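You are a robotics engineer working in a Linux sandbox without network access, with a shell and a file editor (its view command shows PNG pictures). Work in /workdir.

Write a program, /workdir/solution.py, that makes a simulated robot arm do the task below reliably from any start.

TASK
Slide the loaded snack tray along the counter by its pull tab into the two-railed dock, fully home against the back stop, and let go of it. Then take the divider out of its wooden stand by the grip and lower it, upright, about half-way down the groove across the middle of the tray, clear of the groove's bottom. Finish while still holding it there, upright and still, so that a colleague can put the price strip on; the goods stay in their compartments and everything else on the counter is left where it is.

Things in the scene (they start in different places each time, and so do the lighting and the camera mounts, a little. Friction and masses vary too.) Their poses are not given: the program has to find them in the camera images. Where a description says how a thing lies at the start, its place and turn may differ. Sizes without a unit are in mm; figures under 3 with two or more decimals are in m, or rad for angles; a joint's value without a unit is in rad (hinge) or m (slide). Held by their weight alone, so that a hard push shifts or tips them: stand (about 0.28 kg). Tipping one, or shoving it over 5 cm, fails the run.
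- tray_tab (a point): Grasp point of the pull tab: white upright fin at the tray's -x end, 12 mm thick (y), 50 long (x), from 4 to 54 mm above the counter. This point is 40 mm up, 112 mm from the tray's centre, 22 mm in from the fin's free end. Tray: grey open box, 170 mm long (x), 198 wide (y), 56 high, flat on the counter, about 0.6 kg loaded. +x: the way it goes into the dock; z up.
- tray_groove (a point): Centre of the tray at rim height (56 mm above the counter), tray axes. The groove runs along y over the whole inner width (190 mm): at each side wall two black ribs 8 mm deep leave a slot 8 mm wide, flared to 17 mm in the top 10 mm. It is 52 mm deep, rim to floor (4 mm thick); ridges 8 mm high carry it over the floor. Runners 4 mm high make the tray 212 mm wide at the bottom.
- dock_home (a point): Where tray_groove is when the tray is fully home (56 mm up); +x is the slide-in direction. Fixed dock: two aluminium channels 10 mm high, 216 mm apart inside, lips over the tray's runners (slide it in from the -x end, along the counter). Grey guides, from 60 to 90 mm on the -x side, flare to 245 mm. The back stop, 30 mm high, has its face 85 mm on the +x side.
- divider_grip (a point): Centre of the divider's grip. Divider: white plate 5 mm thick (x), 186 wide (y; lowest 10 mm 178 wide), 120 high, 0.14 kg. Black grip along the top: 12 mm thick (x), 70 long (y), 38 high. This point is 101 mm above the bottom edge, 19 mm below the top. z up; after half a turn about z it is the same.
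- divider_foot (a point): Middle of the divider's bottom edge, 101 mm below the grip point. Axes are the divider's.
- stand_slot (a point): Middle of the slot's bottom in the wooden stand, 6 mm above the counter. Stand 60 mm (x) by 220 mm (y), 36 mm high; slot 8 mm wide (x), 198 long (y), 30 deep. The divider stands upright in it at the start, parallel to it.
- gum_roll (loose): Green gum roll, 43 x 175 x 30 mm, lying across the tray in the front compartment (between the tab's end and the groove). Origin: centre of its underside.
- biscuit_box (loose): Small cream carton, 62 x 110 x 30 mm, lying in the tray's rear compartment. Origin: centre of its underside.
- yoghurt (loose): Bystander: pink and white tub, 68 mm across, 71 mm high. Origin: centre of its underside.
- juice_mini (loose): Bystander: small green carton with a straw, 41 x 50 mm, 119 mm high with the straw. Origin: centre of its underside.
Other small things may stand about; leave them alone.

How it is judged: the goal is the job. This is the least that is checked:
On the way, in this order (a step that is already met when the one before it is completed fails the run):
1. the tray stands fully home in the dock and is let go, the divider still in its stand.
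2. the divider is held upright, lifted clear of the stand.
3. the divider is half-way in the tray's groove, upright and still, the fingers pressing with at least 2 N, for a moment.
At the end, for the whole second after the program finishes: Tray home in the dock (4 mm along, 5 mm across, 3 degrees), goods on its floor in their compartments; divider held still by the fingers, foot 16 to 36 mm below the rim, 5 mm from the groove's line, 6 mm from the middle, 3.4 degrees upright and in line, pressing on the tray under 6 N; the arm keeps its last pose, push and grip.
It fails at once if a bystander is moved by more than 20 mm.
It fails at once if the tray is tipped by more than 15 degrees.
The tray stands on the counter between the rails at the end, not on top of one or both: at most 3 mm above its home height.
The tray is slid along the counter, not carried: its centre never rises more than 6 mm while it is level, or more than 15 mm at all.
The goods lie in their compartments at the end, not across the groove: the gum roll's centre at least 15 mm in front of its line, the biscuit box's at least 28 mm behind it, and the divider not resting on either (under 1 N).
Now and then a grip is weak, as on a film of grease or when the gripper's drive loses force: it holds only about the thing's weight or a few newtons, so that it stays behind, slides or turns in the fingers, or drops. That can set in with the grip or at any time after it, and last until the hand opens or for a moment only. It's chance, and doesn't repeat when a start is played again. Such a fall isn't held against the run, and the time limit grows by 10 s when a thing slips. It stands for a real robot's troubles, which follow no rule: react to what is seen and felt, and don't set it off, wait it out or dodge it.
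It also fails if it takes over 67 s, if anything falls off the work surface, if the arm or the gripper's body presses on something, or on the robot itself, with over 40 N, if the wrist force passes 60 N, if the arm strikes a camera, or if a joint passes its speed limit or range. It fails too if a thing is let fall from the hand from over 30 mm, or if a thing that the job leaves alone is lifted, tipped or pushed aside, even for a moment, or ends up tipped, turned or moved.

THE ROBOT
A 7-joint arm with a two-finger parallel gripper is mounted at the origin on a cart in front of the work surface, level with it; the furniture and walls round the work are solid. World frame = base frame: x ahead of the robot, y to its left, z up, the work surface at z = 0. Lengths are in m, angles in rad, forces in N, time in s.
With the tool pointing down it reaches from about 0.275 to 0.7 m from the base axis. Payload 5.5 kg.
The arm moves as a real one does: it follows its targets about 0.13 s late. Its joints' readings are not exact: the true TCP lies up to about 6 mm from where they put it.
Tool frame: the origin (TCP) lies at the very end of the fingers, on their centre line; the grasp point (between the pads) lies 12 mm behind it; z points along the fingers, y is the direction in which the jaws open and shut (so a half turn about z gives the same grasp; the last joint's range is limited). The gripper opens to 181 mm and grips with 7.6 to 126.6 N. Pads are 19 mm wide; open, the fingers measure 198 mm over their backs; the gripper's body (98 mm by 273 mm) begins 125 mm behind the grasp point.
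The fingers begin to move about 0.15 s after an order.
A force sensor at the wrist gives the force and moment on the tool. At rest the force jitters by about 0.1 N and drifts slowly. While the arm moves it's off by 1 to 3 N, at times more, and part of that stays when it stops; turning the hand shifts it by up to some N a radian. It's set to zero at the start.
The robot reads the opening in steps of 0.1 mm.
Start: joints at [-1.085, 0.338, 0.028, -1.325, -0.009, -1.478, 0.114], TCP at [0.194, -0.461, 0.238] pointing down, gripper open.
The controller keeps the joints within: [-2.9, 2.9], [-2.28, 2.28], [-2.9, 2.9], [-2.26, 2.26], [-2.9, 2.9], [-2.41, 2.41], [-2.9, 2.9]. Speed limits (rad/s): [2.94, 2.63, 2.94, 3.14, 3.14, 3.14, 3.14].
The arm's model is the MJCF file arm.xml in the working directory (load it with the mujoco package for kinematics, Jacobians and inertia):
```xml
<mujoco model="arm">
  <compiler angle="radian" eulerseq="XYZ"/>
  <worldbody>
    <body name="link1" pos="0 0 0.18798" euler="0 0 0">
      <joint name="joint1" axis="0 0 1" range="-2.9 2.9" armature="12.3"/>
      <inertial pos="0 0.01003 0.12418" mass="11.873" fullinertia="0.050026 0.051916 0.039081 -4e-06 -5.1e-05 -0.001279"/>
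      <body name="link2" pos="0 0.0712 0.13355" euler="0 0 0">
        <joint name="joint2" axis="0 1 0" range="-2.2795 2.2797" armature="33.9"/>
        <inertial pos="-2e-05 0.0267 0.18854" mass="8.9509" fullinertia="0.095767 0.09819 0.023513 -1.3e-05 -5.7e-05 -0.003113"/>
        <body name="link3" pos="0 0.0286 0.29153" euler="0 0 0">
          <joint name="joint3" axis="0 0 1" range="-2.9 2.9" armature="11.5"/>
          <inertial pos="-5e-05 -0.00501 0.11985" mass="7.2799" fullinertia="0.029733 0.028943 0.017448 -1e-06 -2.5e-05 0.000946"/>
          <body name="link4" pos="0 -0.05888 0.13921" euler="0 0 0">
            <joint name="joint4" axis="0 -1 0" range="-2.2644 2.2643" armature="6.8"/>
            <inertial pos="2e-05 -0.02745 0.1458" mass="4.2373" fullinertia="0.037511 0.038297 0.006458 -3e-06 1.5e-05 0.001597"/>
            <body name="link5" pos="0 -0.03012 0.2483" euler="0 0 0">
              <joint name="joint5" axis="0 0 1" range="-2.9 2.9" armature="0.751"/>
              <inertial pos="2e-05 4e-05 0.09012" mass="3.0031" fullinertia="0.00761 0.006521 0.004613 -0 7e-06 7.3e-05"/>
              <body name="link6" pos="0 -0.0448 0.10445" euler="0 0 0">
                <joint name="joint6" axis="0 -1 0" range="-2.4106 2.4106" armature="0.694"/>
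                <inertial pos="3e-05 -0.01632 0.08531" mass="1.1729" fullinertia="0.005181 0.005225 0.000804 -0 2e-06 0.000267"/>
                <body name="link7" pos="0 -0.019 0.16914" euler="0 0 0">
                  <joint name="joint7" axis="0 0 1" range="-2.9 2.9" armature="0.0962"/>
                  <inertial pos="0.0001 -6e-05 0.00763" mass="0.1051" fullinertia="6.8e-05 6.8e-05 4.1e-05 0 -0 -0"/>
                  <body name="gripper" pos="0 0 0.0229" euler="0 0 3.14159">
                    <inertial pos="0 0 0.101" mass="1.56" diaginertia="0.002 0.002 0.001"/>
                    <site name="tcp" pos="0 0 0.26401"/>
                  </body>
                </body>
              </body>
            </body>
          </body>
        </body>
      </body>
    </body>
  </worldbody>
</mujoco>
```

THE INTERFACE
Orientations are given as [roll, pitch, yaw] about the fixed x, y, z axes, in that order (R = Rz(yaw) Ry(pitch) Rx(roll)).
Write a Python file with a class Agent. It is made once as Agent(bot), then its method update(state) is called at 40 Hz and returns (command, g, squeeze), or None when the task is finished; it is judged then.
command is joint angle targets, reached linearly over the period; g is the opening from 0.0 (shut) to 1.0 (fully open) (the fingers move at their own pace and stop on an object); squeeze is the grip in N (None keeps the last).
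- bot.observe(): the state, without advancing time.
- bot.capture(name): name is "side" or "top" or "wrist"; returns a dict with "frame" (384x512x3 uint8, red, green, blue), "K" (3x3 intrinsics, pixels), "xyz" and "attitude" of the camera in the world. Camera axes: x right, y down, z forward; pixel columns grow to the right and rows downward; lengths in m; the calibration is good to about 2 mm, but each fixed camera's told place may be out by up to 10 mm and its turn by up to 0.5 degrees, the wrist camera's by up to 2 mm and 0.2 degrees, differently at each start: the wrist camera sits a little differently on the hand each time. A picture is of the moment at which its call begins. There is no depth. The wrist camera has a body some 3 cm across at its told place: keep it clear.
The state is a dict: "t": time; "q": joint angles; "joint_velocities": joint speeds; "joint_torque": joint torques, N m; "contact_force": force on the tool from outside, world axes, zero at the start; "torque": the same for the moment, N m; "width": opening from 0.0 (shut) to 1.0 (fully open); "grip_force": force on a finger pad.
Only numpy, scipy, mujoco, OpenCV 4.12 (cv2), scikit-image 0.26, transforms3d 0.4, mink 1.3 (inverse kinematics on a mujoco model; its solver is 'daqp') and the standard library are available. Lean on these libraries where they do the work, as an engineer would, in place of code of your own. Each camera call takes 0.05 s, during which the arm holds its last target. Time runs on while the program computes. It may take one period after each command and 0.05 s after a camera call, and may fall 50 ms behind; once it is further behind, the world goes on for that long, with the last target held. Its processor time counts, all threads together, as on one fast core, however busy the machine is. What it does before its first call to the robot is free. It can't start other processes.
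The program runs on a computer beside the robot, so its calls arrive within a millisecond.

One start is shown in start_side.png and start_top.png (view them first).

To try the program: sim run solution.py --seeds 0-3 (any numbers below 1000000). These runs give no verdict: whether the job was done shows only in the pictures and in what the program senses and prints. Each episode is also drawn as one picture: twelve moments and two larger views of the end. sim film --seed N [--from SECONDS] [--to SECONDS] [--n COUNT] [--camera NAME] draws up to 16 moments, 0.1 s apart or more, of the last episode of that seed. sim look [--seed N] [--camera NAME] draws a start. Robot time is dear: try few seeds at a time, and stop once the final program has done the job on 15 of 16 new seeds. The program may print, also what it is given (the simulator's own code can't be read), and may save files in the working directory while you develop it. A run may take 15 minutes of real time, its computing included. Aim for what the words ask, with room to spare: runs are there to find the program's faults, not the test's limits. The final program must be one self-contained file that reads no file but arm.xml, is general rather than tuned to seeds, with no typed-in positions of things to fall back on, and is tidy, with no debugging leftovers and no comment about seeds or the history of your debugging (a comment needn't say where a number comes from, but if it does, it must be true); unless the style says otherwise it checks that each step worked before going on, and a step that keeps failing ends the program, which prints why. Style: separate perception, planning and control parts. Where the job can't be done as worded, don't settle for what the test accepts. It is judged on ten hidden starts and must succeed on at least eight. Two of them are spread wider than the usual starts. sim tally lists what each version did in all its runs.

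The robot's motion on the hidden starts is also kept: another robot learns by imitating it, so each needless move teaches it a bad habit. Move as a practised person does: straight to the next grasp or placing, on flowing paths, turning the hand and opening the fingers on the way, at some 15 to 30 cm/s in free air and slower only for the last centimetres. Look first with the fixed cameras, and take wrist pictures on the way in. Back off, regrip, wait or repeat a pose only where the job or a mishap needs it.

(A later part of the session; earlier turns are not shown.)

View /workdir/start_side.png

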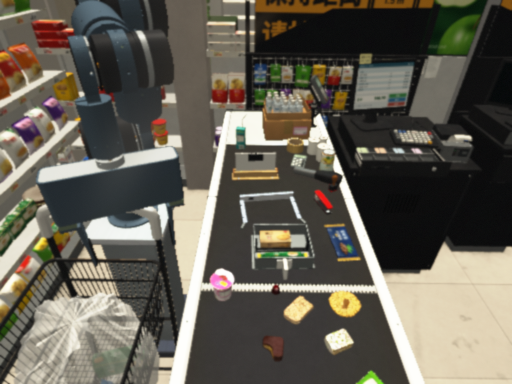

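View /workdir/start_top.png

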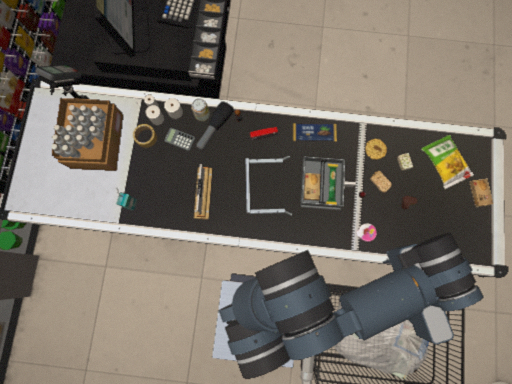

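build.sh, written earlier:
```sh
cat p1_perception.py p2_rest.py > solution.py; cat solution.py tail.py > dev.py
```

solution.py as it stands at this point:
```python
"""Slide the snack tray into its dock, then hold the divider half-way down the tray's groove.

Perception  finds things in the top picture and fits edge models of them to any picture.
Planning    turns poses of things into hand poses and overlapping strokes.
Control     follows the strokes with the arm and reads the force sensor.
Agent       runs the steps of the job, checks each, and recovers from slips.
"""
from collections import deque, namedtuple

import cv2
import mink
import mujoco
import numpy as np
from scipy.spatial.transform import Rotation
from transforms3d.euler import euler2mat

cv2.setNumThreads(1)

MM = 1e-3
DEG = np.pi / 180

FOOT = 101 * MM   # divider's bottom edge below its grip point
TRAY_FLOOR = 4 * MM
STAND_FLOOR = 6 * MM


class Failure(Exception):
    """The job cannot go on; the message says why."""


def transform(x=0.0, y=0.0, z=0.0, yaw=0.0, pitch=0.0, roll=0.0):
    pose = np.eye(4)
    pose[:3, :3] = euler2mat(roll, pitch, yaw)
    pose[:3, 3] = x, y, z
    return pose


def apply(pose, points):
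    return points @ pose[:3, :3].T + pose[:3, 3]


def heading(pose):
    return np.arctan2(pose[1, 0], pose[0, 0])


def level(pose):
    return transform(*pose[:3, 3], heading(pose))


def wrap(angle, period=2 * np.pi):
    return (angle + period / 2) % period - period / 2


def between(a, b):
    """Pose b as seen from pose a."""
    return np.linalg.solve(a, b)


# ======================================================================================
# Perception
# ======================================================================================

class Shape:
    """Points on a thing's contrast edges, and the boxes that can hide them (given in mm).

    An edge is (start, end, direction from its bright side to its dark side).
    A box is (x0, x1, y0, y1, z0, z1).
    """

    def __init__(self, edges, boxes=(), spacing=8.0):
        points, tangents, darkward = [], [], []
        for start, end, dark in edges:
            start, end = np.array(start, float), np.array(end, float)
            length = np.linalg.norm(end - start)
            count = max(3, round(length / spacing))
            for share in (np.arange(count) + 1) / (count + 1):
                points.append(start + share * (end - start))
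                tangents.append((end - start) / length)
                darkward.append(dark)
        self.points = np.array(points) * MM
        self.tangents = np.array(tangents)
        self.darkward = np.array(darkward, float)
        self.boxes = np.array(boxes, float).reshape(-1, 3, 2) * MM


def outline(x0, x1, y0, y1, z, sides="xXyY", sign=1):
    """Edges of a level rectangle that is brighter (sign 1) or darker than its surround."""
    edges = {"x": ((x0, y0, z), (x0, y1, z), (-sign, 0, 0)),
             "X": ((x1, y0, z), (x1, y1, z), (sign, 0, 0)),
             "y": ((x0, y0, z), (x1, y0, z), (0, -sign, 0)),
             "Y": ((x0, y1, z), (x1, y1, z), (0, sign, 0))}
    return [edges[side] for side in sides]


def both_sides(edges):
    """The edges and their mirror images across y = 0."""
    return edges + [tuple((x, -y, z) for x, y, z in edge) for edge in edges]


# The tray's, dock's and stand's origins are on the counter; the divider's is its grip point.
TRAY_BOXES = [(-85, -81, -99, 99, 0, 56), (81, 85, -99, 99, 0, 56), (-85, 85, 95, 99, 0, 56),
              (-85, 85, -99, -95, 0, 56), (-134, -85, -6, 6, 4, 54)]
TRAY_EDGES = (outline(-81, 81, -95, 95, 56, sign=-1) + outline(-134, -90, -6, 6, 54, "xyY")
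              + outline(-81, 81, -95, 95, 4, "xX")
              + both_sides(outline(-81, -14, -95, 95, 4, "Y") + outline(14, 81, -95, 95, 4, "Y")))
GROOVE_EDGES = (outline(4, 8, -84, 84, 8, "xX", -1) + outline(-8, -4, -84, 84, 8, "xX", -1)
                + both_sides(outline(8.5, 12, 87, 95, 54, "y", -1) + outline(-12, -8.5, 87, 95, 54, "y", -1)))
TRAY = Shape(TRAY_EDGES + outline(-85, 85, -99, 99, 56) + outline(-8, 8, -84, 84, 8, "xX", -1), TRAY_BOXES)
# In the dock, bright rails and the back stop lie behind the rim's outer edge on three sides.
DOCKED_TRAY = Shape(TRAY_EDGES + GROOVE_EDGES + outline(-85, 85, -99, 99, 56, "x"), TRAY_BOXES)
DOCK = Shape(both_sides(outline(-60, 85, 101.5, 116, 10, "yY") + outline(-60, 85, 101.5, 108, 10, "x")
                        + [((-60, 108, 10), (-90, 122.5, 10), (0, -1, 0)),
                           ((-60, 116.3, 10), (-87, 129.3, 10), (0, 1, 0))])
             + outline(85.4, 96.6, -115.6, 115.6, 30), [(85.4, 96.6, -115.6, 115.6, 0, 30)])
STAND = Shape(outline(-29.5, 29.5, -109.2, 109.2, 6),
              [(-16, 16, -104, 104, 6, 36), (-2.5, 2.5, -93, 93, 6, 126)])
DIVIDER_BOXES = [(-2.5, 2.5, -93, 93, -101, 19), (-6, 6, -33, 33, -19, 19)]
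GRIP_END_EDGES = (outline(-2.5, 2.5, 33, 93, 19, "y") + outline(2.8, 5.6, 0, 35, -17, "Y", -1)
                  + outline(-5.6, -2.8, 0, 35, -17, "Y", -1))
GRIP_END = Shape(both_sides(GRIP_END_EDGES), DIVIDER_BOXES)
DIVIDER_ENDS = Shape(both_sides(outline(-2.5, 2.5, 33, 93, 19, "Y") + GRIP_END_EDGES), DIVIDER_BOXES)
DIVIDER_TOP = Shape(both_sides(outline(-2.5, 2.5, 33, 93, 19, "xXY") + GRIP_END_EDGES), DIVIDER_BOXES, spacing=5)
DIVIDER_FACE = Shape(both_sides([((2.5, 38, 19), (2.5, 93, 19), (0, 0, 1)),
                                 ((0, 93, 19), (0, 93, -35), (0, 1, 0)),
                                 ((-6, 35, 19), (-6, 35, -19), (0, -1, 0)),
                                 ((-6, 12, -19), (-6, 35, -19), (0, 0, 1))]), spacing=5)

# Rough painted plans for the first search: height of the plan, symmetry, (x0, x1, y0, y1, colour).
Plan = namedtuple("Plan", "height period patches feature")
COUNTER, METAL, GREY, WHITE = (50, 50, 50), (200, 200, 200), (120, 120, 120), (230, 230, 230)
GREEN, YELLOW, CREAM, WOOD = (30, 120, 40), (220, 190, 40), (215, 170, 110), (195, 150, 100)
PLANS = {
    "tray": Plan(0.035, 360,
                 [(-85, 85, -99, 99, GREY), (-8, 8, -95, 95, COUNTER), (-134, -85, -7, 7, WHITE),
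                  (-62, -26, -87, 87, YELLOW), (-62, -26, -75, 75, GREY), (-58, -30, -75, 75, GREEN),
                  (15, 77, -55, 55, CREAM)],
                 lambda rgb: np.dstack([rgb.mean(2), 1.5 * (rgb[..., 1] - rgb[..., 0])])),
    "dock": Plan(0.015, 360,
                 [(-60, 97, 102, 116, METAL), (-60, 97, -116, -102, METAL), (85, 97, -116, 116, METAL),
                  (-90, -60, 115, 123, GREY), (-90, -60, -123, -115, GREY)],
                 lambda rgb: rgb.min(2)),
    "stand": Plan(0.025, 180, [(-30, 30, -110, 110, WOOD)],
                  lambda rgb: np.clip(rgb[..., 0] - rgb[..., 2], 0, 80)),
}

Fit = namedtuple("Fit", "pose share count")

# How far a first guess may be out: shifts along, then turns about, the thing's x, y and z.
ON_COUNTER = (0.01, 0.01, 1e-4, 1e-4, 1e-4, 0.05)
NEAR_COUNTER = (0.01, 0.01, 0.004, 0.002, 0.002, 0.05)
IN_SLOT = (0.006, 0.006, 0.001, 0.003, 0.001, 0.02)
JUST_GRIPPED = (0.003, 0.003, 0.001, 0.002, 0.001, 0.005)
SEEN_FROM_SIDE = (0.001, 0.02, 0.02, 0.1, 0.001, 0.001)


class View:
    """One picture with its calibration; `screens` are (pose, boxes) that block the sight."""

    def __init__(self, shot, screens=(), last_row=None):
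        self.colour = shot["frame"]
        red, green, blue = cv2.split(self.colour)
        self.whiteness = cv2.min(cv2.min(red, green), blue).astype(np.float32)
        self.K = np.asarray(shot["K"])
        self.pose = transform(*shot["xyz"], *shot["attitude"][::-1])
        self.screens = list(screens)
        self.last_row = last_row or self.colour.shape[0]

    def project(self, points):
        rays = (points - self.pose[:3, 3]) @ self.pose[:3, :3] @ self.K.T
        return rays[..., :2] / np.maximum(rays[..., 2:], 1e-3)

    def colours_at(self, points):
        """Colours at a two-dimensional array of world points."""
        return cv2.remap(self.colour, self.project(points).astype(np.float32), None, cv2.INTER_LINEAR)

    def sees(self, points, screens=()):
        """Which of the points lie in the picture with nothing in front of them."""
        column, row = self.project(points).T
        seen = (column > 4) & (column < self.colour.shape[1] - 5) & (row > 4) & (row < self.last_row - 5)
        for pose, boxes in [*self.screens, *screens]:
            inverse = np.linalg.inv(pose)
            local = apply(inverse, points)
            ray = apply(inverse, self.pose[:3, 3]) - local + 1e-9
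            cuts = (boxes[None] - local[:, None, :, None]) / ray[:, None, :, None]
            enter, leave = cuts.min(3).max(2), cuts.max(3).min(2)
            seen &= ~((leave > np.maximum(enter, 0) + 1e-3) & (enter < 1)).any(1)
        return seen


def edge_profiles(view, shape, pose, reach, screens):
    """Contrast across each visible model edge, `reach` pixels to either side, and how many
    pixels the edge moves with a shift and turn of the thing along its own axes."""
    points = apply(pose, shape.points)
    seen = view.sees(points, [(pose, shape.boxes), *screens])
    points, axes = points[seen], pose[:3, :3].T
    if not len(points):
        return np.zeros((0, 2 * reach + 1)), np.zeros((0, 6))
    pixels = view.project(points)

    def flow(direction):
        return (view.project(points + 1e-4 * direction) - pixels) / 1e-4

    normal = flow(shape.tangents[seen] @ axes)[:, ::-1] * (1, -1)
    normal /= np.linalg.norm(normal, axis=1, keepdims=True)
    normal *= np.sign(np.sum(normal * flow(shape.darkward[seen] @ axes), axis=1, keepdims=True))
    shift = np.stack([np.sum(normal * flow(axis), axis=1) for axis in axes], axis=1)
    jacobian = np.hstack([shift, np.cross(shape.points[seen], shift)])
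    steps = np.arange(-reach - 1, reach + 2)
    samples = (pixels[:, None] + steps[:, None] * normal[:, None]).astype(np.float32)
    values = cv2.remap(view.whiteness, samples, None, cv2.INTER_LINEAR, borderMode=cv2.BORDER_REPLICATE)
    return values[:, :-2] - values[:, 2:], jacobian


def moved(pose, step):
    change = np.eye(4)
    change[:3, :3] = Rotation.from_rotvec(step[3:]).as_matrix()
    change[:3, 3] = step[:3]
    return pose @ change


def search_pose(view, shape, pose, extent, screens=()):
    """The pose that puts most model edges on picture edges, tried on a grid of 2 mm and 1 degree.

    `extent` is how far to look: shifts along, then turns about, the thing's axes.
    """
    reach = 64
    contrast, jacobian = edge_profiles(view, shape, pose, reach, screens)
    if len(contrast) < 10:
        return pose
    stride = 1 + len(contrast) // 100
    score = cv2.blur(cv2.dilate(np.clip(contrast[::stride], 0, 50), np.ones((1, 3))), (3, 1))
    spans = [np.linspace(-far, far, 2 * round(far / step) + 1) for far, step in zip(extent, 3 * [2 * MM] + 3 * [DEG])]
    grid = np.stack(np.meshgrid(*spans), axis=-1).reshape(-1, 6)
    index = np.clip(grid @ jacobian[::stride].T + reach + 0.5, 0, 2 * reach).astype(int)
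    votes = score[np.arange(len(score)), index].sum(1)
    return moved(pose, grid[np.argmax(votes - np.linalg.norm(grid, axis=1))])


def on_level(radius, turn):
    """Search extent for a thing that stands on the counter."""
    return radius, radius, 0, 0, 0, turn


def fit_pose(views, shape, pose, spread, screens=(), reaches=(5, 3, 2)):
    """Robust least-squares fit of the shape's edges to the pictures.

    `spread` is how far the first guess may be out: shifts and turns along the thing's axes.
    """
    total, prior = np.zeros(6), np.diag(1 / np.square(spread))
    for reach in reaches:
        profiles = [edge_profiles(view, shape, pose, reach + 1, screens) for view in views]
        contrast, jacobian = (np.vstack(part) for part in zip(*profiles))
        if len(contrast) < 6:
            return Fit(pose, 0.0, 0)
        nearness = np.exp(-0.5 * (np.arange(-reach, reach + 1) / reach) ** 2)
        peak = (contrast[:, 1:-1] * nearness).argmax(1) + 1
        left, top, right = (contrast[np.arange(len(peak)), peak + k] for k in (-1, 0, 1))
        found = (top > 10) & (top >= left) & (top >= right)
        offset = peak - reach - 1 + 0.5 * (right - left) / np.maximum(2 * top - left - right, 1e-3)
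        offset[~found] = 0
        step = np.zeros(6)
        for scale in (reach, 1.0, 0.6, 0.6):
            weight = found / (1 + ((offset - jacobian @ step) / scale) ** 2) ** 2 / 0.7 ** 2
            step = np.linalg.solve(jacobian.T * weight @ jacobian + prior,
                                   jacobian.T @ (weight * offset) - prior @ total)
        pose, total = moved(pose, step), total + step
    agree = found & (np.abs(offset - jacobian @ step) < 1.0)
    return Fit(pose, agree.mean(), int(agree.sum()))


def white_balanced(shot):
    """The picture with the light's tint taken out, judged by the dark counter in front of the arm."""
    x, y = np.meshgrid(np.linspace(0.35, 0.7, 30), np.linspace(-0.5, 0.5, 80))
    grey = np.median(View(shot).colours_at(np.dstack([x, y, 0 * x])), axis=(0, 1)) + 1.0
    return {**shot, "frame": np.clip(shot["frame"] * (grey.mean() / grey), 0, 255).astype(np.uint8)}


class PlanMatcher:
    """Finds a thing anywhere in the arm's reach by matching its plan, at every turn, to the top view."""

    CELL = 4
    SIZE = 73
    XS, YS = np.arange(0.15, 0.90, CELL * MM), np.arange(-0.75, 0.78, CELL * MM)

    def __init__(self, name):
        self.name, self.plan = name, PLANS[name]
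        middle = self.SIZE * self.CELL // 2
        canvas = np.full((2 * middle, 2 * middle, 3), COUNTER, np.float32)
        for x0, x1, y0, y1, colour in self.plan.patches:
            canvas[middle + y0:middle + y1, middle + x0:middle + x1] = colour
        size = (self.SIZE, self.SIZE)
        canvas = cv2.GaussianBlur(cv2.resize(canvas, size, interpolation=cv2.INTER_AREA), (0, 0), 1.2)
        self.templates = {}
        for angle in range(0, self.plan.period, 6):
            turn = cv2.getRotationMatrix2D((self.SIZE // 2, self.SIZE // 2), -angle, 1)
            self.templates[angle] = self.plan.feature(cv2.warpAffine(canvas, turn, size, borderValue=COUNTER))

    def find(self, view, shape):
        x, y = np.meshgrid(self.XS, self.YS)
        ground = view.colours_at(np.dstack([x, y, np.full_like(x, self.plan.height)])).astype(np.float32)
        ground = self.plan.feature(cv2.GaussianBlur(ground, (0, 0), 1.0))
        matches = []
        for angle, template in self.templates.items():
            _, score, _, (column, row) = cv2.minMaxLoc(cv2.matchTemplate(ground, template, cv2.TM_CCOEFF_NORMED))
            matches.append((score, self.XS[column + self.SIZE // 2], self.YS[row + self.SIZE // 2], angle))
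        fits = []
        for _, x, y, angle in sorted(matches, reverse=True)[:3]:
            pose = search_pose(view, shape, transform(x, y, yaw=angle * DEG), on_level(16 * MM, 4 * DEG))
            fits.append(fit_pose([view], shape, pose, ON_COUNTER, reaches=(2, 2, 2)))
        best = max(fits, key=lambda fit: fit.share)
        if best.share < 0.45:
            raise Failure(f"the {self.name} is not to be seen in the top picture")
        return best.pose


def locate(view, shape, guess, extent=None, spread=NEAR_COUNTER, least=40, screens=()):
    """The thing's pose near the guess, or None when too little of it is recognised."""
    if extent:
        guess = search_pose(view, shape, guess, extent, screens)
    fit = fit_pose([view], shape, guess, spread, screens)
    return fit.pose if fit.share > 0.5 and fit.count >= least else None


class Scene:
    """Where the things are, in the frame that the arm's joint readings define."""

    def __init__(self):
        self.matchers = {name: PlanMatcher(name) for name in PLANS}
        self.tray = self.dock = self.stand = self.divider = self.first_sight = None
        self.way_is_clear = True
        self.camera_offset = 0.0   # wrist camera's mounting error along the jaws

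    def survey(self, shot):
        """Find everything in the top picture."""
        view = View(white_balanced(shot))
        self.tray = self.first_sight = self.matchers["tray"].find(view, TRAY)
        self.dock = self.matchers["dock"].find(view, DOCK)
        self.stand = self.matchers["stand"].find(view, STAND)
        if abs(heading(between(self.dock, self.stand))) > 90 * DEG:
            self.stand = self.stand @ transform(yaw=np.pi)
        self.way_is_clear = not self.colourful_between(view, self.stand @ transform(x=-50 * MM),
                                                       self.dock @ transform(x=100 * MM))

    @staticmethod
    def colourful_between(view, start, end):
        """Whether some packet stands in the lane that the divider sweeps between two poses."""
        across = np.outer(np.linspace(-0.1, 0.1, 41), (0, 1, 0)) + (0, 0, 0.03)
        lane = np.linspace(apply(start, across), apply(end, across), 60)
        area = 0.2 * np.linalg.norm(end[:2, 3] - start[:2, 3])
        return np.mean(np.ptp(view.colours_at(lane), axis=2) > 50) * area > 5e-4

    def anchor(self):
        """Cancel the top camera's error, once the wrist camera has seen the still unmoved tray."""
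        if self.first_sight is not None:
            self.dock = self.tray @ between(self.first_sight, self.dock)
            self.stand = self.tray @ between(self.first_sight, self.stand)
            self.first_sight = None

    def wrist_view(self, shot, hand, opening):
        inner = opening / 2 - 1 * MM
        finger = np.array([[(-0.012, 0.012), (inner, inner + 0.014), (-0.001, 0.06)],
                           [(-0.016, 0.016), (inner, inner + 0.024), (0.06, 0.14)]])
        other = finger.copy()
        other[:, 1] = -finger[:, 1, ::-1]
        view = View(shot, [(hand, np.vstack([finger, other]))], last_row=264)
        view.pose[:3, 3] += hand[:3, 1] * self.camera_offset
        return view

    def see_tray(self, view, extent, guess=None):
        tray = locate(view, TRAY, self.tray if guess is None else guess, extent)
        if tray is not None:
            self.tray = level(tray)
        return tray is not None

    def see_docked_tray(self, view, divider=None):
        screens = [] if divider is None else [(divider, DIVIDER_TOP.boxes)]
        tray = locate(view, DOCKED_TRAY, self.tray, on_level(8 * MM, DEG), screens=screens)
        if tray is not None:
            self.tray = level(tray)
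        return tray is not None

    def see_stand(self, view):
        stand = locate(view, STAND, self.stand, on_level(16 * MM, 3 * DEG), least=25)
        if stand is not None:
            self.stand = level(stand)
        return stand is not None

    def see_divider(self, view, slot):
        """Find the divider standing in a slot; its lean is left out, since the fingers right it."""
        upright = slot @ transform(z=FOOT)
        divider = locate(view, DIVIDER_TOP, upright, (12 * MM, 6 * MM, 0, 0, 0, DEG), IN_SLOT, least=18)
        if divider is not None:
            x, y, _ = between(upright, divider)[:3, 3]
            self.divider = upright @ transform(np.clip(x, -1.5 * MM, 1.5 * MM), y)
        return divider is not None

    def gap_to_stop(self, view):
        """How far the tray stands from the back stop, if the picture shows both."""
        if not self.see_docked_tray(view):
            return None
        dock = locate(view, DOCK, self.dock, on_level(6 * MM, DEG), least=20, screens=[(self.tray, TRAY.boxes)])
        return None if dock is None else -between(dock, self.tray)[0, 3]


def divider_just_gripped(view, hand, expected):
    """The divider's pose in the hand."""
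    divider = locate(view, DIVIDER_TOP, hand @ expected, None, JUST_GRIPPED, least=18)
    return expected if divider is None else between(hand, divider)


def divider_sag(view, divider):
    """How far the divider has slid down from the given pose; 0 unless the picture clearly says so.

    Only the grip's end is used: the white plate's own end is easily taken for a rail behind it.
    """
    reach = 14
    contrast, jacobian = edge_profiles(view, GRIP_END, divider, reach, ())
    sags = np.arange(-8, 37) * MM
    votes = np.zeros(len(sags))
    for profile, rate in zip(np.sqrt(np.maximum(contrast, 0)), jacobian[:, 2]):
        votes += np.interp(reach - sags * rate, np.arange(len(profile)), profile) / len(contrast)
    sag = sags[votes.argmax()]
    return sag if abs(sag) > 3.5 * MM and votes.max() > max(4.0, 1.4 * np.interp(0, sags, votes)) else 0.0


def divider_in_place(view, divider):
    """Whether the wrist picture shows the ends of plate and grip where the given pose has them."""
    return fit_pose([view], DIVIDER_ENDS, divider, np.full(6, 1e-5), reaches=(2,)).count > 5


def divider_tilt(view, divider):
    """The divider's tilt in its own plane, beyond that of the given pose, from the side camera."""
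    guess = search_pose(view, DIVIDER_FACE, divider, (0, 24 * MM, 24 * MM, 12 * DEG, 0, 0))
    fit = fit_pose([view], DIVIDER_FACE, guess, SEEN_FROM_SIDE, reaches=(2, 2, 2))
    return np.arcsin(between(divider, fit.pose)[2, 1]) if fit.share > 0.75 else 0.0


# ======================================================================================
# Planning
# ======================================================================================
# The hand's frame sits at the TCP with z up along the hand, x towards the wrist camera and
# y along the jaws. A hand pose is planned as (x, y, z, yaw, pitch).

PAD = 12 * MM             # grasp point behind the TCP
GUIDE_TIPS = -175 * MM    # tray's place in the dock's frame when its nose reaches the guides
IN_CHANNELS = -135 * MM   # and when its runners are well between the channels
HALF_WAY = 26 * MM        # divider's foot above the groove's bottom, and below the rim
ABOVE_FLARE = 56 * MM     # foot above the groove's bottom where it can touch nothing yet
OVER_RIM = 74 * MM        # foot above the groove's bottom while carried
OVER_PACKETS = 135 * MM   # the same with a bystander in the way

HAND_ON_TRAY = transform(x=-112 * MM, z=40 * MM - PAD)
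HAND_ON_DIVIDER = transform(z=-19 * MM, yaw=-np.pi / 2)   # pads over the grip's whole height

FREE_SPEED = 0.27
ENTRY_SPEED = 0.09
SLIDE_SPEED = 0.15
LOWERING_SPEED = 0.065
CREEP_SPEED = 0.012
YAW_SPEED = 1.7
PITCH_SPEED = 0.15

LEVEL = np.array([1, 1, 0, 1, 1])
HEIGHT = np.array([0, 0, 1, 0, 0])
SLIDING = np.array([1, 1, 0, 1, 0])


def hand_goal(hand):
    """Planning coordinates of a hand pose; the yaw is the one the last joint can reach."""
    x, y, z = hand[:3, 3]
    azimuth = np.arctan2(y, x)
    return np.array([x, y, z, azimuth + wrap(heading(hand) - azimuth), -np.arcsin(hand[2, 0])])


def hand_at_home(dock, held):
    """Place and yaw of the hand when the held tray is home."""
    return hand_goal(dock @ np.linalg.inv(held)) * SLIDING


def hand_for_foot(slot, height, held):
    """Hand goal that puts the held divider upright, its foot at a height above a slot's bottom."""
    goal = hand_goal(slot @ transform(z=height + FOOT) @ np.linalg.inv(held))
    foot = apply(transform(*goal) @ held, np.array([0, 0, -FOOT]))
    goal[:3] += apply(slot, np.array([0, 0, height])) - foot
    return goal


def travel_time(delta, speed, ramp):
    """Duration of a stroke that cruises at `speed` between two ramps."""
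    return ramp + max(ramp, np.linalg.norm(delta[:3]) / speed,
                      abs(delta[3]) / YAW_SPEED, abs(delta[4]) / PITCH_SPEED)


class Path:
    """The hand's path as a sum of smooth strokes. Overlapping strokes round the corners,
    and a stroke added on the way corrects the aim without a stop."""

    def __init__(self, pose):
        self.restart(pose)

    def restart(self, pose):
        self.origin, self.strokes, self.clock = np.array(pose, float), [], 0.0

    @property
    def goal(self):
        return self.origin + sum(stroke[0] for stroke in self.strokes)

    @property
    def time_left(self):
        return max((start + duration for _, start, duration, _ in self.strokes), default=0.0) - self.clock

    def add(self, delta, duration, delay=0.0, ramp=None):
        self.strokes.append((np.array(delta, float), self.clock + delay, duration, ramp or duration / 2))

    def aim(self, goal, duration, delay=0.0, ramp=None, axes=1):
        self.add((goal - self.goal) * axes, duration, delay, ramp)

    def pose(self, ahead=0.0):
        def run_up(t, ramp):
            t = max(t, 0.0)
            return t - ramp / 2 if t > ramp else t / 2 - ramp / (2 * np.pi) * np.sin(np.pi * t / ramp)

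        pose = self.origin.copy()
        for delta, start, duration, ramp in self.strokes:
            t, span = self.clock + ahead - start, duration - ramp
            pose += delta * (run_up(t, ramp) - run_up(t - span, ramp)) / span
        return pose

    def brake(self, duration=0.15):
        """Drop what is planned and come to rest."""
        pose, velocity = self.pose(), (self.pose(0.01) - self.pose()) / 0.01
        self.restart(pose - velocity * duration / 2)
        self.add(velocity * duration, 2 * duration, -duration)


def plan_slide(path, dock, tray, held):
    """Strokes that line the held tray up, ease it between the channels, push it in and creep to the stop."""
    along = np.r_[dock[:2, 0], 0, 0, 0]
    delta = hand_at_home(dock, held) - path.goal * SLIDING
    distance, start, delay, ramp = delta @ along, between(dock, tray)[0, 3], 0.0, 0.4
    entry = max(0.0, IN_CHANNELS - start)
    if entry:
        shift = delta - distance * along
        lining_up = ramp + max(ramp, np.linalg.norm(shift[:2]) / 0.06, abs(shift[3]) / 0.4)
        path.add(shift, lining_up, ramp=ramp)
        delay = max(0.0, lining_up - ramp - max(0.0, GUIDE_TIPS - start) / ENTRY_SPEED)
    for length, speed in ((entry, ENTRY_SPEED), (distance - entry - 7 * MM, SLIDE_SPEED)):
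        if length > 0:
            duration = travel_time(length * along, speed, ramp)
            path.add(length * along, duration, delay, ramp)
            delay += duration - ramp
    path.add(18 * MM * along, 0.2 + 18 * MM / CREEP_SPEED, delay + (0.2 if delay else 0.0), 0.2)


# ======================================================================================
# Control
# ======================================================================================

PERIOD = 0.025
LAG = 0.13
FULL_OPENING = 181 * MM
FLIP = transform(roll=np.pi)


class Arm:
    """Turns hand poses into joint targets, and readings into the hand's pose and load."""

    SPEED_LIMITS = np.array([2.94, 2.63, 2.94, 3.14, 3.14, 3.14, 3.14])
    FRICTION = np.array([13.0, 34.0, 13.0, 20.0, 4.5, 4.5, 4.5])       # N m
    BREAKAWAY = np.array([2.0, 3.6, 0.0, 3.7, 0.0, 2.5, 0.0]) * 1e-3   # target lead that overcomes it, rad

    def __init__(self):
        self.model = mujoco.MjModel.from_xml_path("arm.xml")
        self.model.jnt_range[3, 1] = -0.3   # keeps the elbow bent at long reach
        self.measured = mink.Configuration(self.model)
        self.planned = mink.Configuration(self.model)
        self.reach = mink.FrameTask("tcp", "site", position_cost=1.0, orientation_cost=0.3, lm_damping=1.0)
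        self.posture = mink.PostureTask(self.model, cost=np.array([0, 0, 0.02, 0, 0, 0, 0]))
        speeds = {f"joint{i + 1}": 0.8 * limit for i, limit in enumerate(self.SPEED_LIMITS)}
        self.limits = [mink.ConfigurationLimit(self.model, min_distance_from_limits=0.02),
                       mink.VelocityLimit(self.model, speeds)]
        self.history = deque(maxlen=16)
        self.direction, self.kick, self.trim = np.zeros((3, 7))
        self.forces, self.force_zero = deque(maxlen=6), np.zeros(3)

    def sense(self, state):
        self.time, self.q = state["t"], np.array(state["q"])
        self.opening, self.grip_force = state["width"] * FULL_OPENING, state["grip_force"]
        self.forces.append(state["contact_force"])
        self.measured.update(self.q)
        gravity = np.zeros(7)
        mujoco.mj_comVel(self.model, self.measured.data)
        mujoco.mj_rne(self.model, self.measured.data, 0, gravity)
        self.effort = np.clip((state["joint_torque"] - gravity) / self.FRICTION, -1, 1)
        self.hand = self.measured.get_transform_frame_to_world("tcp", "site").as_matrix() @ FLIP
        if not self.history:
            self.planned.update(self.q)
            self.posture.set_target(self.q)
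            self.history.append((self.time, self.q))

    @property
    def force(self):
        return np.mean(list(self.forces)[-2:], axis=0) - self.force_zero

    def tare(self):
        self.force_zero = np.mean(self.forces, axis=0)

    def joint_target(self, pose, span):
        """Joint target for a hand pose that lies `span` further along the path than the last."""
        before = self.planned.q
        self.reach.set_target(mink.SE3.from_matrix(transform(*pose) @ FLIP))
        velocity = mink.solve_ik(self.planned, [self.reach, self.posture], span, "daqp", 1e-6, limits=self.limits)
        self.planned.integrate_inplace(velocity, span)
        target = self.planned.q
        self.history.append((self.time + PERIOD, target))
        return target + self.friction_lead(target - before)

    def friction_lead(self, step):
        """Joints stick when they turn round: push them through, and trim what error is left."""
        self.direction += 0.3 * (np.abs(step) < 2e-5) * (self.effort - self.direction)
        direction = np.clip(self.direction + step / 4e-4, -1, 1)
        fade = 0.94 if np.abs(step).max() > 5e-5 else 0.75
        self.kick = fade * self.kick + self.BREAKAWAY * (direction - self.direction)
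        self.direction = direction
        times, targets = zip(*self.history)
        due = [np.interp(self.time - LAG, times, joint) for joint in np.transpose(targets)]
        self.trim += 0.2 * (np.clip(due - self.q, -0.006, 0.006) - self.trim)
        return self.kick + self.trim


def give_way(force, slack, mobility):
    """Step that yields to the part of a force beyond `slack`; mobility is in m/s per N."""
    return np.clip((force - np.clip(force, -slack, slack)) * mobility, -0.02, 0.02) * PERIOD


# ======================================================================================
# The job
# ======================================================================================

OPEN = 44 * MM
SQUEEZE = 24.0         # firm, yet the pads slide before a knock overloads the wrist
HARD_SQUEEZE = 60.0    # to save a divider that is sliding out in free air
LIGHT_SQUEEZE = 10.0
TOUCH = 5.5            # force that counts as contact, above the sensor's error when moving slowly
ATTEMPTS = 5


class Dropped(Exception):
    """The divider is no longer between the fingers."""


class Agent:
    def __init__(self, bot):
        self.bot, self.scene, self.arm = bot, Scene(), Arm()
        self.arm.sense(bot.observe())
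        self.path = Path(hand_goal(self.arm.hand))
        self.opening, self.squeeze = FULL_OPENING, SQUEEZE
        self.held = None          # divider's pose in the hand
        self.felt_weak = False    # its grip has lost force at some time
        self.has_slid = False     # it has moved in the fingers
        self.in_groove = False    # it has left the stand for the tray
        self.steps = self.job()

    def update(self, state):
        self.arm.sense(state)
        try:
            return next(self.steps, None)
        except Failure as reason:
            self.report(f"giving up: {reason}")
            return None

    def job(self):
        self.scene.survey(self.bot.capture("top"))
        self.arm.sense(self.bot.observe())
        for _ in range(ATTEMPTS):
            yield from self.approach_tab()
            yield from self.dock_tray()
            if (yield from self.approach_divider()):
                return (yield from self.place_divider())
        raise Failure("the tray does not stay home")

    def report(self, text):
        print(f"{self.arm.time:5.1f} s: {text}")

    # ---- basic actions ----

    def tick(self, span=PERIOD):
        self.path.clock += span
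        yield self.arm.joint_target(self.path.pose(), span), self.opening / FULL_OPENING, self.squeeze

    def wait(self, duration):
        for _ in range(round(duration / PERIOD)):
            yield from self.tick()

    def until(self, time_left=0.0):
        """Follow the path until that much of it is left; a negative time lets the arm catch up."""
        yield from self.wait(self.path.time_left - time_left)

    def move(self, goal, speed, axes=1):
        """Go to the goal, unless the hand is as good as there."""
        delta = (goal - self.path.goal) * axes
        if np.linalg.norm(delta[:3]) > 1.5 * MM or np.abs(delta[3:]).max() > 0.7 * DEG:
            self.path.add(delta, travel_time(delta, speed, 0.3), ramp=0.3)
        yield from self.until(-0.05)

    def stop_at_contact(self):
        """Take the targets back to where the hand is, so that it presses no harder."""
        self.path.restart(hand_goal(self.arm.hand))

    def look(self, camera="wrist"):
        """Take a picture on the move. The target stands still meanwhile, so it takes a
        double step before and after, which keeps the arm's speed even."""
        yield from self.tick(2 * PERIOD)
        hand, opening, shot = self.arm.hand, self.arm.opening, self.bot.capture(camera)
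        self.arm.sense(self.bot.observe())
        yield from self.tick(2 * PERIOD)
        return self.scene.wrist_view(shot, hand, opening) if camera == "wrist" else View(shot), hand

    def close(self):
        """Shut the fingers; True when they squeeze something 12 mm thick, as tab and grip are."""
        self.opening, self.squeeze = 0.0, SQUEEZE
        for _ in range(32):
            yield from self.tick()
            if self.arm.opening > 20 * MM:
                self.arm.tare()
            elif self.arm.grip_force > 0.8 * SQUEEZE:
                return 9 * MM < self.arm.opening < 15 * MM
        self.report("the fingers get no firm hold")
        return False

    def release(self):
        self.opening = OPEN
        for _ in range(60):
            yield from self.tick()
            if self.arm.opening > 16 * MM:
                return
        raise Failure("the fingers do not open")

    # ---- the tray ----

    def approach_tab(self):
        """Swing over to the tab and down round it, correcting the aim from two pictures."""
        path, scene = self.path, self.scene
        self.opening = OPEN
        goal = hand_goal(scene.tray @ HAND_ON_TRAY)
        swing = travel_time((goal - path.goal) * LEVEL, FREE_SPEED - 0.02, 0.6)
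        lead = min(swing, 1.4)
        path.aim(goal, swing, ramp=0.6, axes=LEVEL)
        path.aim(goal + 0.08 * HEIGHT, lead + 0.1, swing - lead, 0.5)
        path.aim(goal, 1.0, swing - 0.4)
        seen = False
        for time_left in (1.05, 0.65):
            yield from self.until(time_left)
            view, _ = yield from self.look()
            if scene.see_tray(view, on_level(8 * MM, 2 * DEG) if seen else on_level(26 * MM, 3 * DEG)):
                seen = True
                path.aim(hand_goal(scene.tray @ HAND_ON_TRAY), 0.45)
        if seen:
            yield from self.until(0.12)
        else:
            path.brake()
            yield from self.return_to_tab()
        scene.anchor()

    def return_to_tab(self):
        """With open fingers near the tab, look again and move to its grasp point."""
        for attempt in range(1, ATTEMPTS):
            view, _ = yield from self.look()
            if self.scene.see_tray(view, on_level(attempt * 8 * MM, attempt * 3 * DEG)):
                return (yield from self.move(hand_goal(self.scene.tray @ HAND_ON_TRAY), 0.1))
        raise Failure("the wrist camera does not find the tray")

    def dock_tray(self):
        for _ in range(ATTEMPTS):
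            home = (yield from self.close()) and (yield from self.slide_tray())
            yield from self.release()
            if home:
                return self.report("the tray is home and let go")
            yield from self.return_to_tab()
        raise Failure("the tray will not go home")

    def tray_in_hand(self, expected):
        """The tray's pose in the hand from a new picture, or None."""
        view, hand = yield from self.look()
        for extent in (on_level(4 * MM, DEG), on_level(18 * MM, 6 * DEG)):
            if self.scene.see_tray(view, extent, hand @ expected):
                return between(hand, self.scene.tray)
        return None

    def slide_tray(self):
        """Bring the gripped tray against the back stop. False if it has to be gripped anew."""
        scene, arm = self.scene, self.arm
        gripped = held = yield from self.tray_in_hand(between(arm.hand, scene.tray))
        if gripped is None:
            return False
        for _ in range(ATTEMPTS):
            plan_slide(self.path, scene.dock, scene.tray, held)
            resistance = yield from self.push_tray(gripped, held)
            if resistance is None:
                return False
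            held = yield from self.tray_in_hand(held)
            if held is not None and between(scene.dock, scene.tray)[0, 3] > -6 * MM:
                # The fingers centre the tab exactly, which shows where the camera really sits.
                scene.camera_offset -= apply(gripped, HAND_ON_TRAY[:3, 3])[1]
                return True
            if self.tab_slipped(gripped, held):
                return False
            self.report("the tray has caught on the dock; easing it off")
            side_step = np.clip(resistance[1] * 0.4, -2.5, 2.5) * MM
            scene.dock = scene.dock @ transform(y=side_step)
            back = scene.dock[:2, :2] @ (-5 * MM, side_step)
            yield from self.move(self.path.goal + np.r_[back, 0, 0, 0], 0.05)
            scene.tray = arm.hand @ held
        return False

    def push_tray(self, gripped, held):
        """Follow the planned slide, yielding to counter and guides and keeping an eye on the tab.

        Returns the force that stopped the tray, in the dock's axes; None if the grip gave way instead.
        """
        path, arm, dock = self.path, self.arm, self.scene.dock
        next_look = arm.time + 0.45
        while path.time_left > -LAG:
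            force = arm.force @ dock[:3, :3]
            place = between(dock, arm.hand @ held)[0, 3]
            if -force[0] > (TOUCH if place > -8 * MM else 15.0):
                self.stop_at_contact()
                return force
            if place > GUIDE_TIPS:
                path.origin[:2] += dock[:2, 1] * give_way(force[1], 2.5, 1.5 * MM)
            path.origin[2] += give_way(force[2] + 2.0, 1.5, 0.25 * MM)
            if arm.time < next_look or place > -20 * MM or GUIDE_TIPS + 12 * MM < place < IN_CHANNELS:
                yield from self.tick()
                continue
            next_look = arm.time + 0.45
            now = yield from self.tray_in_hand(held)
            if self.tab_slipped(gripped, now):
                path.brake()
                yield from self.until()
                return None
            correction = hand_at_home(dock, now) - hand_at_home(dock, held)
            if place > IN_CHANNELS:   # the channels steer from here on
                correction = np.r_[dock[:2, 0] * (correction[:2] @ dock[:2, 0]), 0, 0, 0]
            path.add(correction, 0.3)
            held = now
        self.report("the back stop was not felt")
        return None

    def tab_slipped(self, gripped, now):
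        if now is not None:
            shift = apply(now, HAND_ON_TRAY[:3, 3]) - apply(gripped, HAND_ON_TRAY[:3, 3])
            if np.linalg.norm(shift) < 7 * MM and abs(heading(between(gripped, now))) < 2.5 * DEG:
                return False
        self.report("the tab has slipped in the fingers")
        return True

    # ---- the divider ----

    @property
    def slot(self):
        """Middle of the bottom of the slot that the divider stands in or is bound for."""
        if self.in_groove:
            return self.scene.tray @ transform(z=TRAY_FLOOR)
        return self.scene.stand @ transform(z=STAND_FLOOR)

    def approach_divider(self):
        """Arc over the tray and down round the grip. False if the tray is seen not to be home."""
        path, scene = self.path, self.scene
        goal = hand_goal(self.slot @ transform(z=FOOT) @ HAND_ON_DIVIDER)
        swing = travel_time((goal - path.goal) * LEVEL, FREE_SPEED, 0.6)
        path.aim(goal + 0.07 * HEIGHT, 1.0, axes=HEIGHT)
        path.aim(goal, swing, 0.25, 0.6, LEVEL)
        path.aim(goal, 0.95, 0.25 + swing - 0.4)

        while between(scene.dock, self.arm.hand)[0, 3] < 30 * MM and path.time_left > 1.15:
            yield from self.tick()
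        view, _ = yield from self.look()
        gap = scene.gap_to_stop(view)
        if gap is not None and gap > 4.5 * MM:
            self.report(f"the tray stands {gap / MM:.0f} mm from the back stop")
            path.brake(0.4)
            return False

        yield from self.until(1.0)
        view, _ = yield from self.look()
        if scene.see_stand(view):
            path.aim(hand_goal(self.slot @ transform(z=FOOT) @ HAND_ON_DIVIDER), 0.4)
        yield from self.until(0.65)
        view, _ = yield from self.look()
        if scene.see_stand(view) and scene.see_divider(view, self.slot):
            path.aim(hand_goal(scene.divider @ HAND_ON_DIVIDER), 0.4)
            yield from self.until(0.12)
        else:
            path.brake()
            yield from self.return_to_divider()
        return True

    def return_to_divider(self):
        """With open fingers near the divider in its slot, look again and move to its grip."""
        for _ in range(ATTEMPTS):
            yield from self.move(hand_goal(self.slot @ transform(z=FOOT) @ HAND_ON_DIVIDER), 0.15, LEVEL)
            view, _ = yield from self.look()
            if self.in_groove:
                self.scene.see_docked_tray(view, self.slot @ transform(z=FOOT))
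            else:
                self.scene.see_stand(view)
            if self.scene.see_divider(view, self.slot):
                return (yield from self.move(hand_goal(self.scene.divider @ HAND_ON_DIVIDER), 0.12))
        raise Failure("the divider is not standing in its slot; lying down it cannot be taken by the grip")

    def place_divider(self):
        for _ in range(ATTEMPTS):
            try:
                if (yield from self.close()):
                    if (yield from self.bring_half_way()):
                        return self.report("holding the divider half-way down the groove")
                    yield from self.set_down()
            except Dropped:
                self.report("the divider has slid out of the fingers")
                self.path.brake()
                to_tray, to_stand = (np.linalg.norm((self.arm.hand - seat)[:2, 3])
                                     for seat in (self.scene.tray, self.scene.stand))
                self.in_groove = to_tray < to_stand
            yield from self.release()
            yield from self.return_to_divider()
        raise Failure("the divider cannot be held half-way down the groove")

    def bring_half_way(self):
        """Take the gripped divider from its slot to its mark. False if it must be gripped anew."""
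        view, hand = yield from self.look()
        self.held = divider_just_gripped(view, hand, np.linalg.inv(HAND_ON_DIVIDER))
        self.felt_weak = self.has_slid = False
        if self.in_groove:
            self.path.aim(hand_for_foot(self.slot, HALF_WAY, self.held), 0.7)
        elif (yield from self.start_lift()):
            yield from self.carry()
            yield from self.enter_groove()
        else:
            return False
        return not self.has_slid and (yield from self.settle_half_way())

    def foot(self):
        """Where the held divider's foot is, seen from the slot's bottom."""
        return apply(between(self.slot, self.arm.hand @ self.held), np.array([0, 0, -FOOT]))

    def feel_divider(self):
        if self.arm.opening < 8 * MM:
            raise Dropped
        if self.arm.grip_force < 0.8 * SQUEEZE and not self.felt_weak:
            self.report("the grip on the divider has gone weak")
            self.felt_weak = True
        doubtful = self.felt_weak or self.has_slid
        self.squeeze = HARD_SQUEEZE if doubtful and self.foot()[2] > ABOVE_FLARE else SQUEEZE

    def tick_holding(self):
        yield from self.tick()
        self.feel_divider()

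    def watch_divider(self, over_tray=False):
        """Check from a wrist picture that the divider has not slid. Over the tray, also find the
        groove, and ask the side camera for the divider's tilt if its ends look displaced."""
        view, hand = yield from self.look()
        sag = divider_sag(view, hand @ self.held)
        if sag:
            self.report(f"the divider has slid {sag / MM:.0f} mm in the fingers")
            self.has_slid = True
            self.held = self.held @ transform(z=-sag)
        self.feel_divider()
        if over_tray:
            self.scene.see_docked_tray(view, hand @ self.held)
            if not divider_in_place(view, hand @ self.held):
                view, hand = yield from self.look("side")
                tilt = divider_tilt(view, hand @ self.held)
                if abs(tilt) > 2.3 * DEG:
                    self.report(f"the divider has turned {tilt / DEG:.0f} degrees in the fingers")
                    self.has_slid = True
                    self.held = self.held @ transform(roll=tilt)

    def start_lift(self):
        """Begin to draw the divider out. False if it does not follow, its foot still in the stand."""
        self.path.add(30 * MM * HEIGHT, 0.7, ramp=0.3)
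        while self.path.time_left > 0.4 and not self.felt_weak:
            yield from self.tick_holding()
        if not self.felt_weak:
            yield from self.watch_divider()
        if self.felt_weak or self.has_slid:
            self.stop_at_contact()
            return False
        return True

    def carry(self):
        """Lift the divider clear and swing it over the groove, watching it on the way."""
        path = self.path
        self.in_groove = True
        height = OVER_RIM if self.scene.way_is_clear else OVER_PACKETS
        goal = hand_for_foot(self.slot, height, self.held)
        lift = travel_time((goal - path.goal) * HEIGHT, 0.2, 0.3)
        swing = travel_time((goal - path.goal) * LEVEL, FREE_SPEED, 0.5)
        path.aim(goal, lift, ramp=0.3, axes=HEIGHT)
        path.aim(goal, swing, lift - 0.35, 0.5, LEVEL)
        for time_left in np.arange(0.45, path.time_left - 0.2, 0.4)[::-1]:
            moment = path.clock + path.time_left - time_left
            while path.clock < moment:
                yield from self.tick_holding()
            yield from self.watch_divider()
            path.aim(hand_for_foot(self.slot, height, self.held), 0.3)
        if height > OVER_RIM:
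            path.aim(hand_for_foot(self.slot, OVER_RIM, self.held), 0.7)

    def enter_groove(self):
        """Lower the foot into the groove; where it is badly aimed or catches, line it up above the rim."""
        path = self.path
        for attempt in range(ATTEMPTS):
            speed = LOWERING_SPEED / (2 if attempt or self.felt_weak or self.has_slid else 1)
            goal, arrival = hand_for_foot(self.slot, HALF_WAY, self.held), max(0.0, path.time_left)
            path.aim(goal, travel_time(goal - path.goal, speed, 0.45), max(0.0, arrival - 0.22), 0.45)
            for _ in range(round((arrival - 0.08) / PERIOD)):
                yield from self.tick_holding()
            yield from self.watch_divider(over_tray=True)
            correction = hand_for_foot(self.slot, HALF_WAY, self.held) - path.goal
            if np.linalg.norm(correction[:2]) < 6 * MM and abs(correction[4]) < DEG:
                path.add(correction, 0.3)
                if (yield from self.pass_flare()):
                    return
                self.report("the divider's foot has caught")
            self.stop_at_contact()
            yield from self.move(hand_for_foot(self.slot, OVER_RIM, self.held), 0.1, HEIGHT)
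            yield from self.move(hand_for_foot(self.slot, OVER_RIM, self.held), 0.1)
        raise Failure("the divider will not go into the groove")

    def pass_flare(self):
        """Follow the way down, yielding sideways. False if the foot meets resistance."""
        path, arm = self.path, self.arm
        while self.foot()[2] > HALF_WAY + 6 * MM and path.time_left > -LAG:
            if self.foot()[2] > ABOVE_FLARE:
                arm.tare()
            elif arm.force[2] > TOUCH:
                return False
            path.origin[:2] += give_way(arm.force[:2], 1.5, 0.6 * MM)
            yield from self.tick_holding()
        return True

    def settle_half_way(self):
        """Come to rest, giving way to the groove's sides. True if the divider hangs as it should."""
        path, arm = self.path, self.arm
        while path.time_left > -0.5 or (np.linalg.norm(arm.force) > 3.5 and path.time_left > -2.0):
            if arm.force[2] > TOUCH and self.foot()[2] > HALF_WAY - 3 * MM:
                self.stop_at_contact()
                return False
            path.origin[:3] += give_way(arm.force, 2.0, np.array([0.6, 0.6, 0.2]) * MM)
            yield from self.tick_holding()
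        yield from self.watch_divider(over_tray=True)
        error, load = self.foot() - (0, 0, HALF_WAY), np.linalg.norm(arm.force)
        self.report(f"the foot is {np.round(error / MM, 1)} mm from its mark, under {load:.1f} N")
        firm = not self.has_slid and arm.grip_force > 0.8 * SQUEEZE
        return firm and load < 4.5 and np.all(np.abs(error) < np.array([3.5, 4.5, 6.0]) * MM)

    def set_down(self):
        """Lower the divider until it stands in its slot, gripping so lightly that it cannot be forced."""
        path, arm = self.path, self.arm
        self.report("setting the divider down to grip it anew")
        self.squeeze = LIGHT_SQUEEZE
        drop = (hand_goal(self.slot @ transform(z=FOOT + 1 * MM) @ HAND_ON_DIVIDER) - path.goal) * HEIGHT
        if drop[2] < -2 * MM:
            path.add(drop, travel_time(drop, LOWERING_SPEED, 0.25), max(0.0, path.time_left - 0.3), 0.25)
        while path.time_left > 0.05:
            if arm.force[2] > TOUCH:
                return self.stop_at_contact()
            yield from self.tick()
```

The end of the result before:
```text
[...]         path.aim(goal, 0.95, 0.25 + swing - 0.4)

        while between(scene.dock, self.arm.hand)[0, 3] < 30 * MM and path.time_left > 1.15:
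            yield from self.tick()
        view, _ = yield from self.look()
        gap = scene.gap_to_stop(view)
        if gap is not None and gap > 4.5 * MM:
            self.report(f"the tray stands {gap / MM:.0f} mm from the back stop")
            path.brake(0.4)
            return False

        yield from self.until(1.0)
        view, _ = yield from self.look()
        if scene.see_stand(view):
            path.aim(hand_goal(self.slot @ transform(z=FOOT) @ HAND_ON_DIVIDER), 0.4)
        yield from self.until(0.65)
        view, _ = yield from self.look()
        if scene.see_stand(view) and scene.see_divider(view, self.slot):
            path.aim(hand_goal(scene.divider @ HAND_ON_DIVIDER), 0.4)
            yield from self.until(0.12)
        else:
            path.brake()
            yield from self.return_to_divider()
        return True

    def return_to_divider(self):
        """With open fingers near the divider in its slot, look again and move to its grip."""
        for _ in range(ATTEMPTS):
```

```bash
cd /workdir; python - <<'E'
s=open('p2_rest.py').read()
def rep(a,b):
    global s
    assert s.count(a)==1,(s.count(a),a)
    s=s.replace(a,b)
rep('''        next_look = arm.time + 0.45
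        while path.time_left > -LAG:''','''        next_look = arm.time + 0.45
        drag = deque(16 * [2.0], maxlen=16)
        while path.time_left > -LAG:''')
rep('''            if -force[0] > (TOUCH if place > -8 * MM else 15.0):
''','''            drag.append(-force[0] - 0.6 * max(force[2], 0.0))   # less the friction from pressing down
            if drag[-1] > 15.0 or (place > -8 * MM and drag[-1] > max(TOUCH, np.median(drag) + 4.0)):
''')
rep('''    def wrist_view(self, shot, hand, opening):
''','''    def wrist_view(self, shot, hand, opening):
        """A wrist picture, with the fingers and the gripper's body masked out."""
''')
rep('''    def tab_slipped(self, gripped, now):
''','''    def tab_slipped(self, gripped, now):
        """Whether the tray has moved in the hand by more than a change of aim can make up for."""
''')
rep('''    def feel_divider(self):
''','''    def feel_divider(self):
        """Notice a lost or weak grip from the fingers' readings, and choose the squeeze."""
''')
open('p2_rest.py','w').write(s)
E
sh build.sh; sim run solution.py --seeds 100-107
```

```text
seed 100: ran (14.7 s, 0.35 s of it while the program computed)
  peaks (forces smoothed over 0.04 s; joint_speed as a share of its limit): {'wrist_N': 15.84, 'joint_speed': 0.54}
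  printed:
      6.6 s: the tray is home and let go
     13.4 s: the foot is [-0.6 -0.7 -0.4] mm from its mark, under 1.1 N
     13.4 s: holding the divider half-way down the groove
seed 101: ran (15.92 s, 0.35 s of it while the program computed)
  peaks (forces smoothed over 0.04 s; joint_speed as a share of its limit): {'wrist_N': 14.15, 'joint_speed': 0.49}
  printed:
      6.7 s: the tray is home and let go
     14.6 s: the foot is [-0.8 -0.3 -0.1] mm from its mark, under 0.8 N
     14.6 s: holding the divider half-way down the groove
seed 102: ran (15.45 s, 0.35 s of it while the program computed)
  peaks (forces smoothed over 0.04 s; joint_speed as a share of its limit): {'wrist_N': 18.7, 'joint_speed': 0.45}
  printed:
      6.5 s: the tray is home and let go
     14.2 s: the foot is [-0.8 -0.4  0.1] mm from its mark, under 0.8 N
     14.2 s: holding the divider half-way down the groove
seed 103: ran (14.78 s, 0.36 s of it while the program computed)
  peaks (forces smoothed over 0.04 s; joint_speed as a share of its limit): {'wrist_N': 20.0, 'joint_speed': 0.7}
  printed:
      7.3 s: the tray is home and let go
     13.5 s: the foot is [-0.3 -0.2 -0.1] mm from its mark, under 0.4 N
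     13.5 s: holding the divider half-way down the groove
seed 104: ran (15.73 s, 0.36 s of it while the program computed)
  peaks (forces smoothed over 0.04 s; joint_speed as a share of its limit): {'wrist_N': 14.51, 'joint_speed': 0.45}
  printed:
      6.7 s: the tray is home and let go
     14.4 s: the foot is [-0.8 -0.5  0.3] mm from its mark, under 1.0 N
     14.4 s: holding the divider half-way down the groove
seed 105: ran (15.63 s, 0.36 s of it while the program computed)
  peaks (forces smoothed over 0.04 s; joint_speed as a share of its limit): {'wrist_N': 16.61, 'joint_speed': 0.47}
  printed:
      6.9 s: the tray is home and let go
     14.3 s: the foot is [-1.2 -0.3 -0.8] mm from its mark, under 1.0 N
     14.3 s: holding the divider half-way down the groove
seed 106: ran (14.86 s, 0.36 s of it while the program computed)
  peaks (forces smoothed over 0.04 s; joint_speed as a share of its limit): {'wrist_N': 17.6, 'joint_speed': 0.55}
  printed:
      6.8 s: the tray is home and let go
     13.6 s: the foot is [-0.4 -0.4  0.2] mm from its mark, under 0.3 N
     13.6 s: holding the divider half-way down the groove
seed 107: ran (18.92 s, 0.34 s of it while the program computed)
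  peaks (forces smoothed over 0.04 s; joint_speed as a share of its limit): {'wrist_N': 18.75, 'joint_speed': 0.54}
  printed:
      6.7 s: the tray is home and let go
     11.0 s: the grip on the divider has gone weak
     14.3 s: the foot is [-0.3 -0.4  0. ] mm from its mark, under 0.6 N
     14.3 s: setting the divider down to grip it anew
     17.6 s: the foot is [ 0.8  0.5 -0.5] mm from its mark, under 1.2 N
     17.6 s: holding the divider half-way down the groove
seed 100 drawn, picture: /workdir/pics/film_43_100.png
seed 101 drawn, picture: /workdir/pics/film_43_101.png
seed 102 drawn, picture: /workdir/pics/film_43_102.png
seed 103 drawn, picture: /workdir/pics/film_43_103.png
seed 104 drawn, picture: /workdir/pics/film_43_104.png
seed 105 drawn, picture: /workdir/pics/film_43_105.png
seed 106 drawn, picture: /workdir/pics/film_43_106.png
seed 107 drawn, picture: /workdir/pics/film_43_107.png
8 run
```

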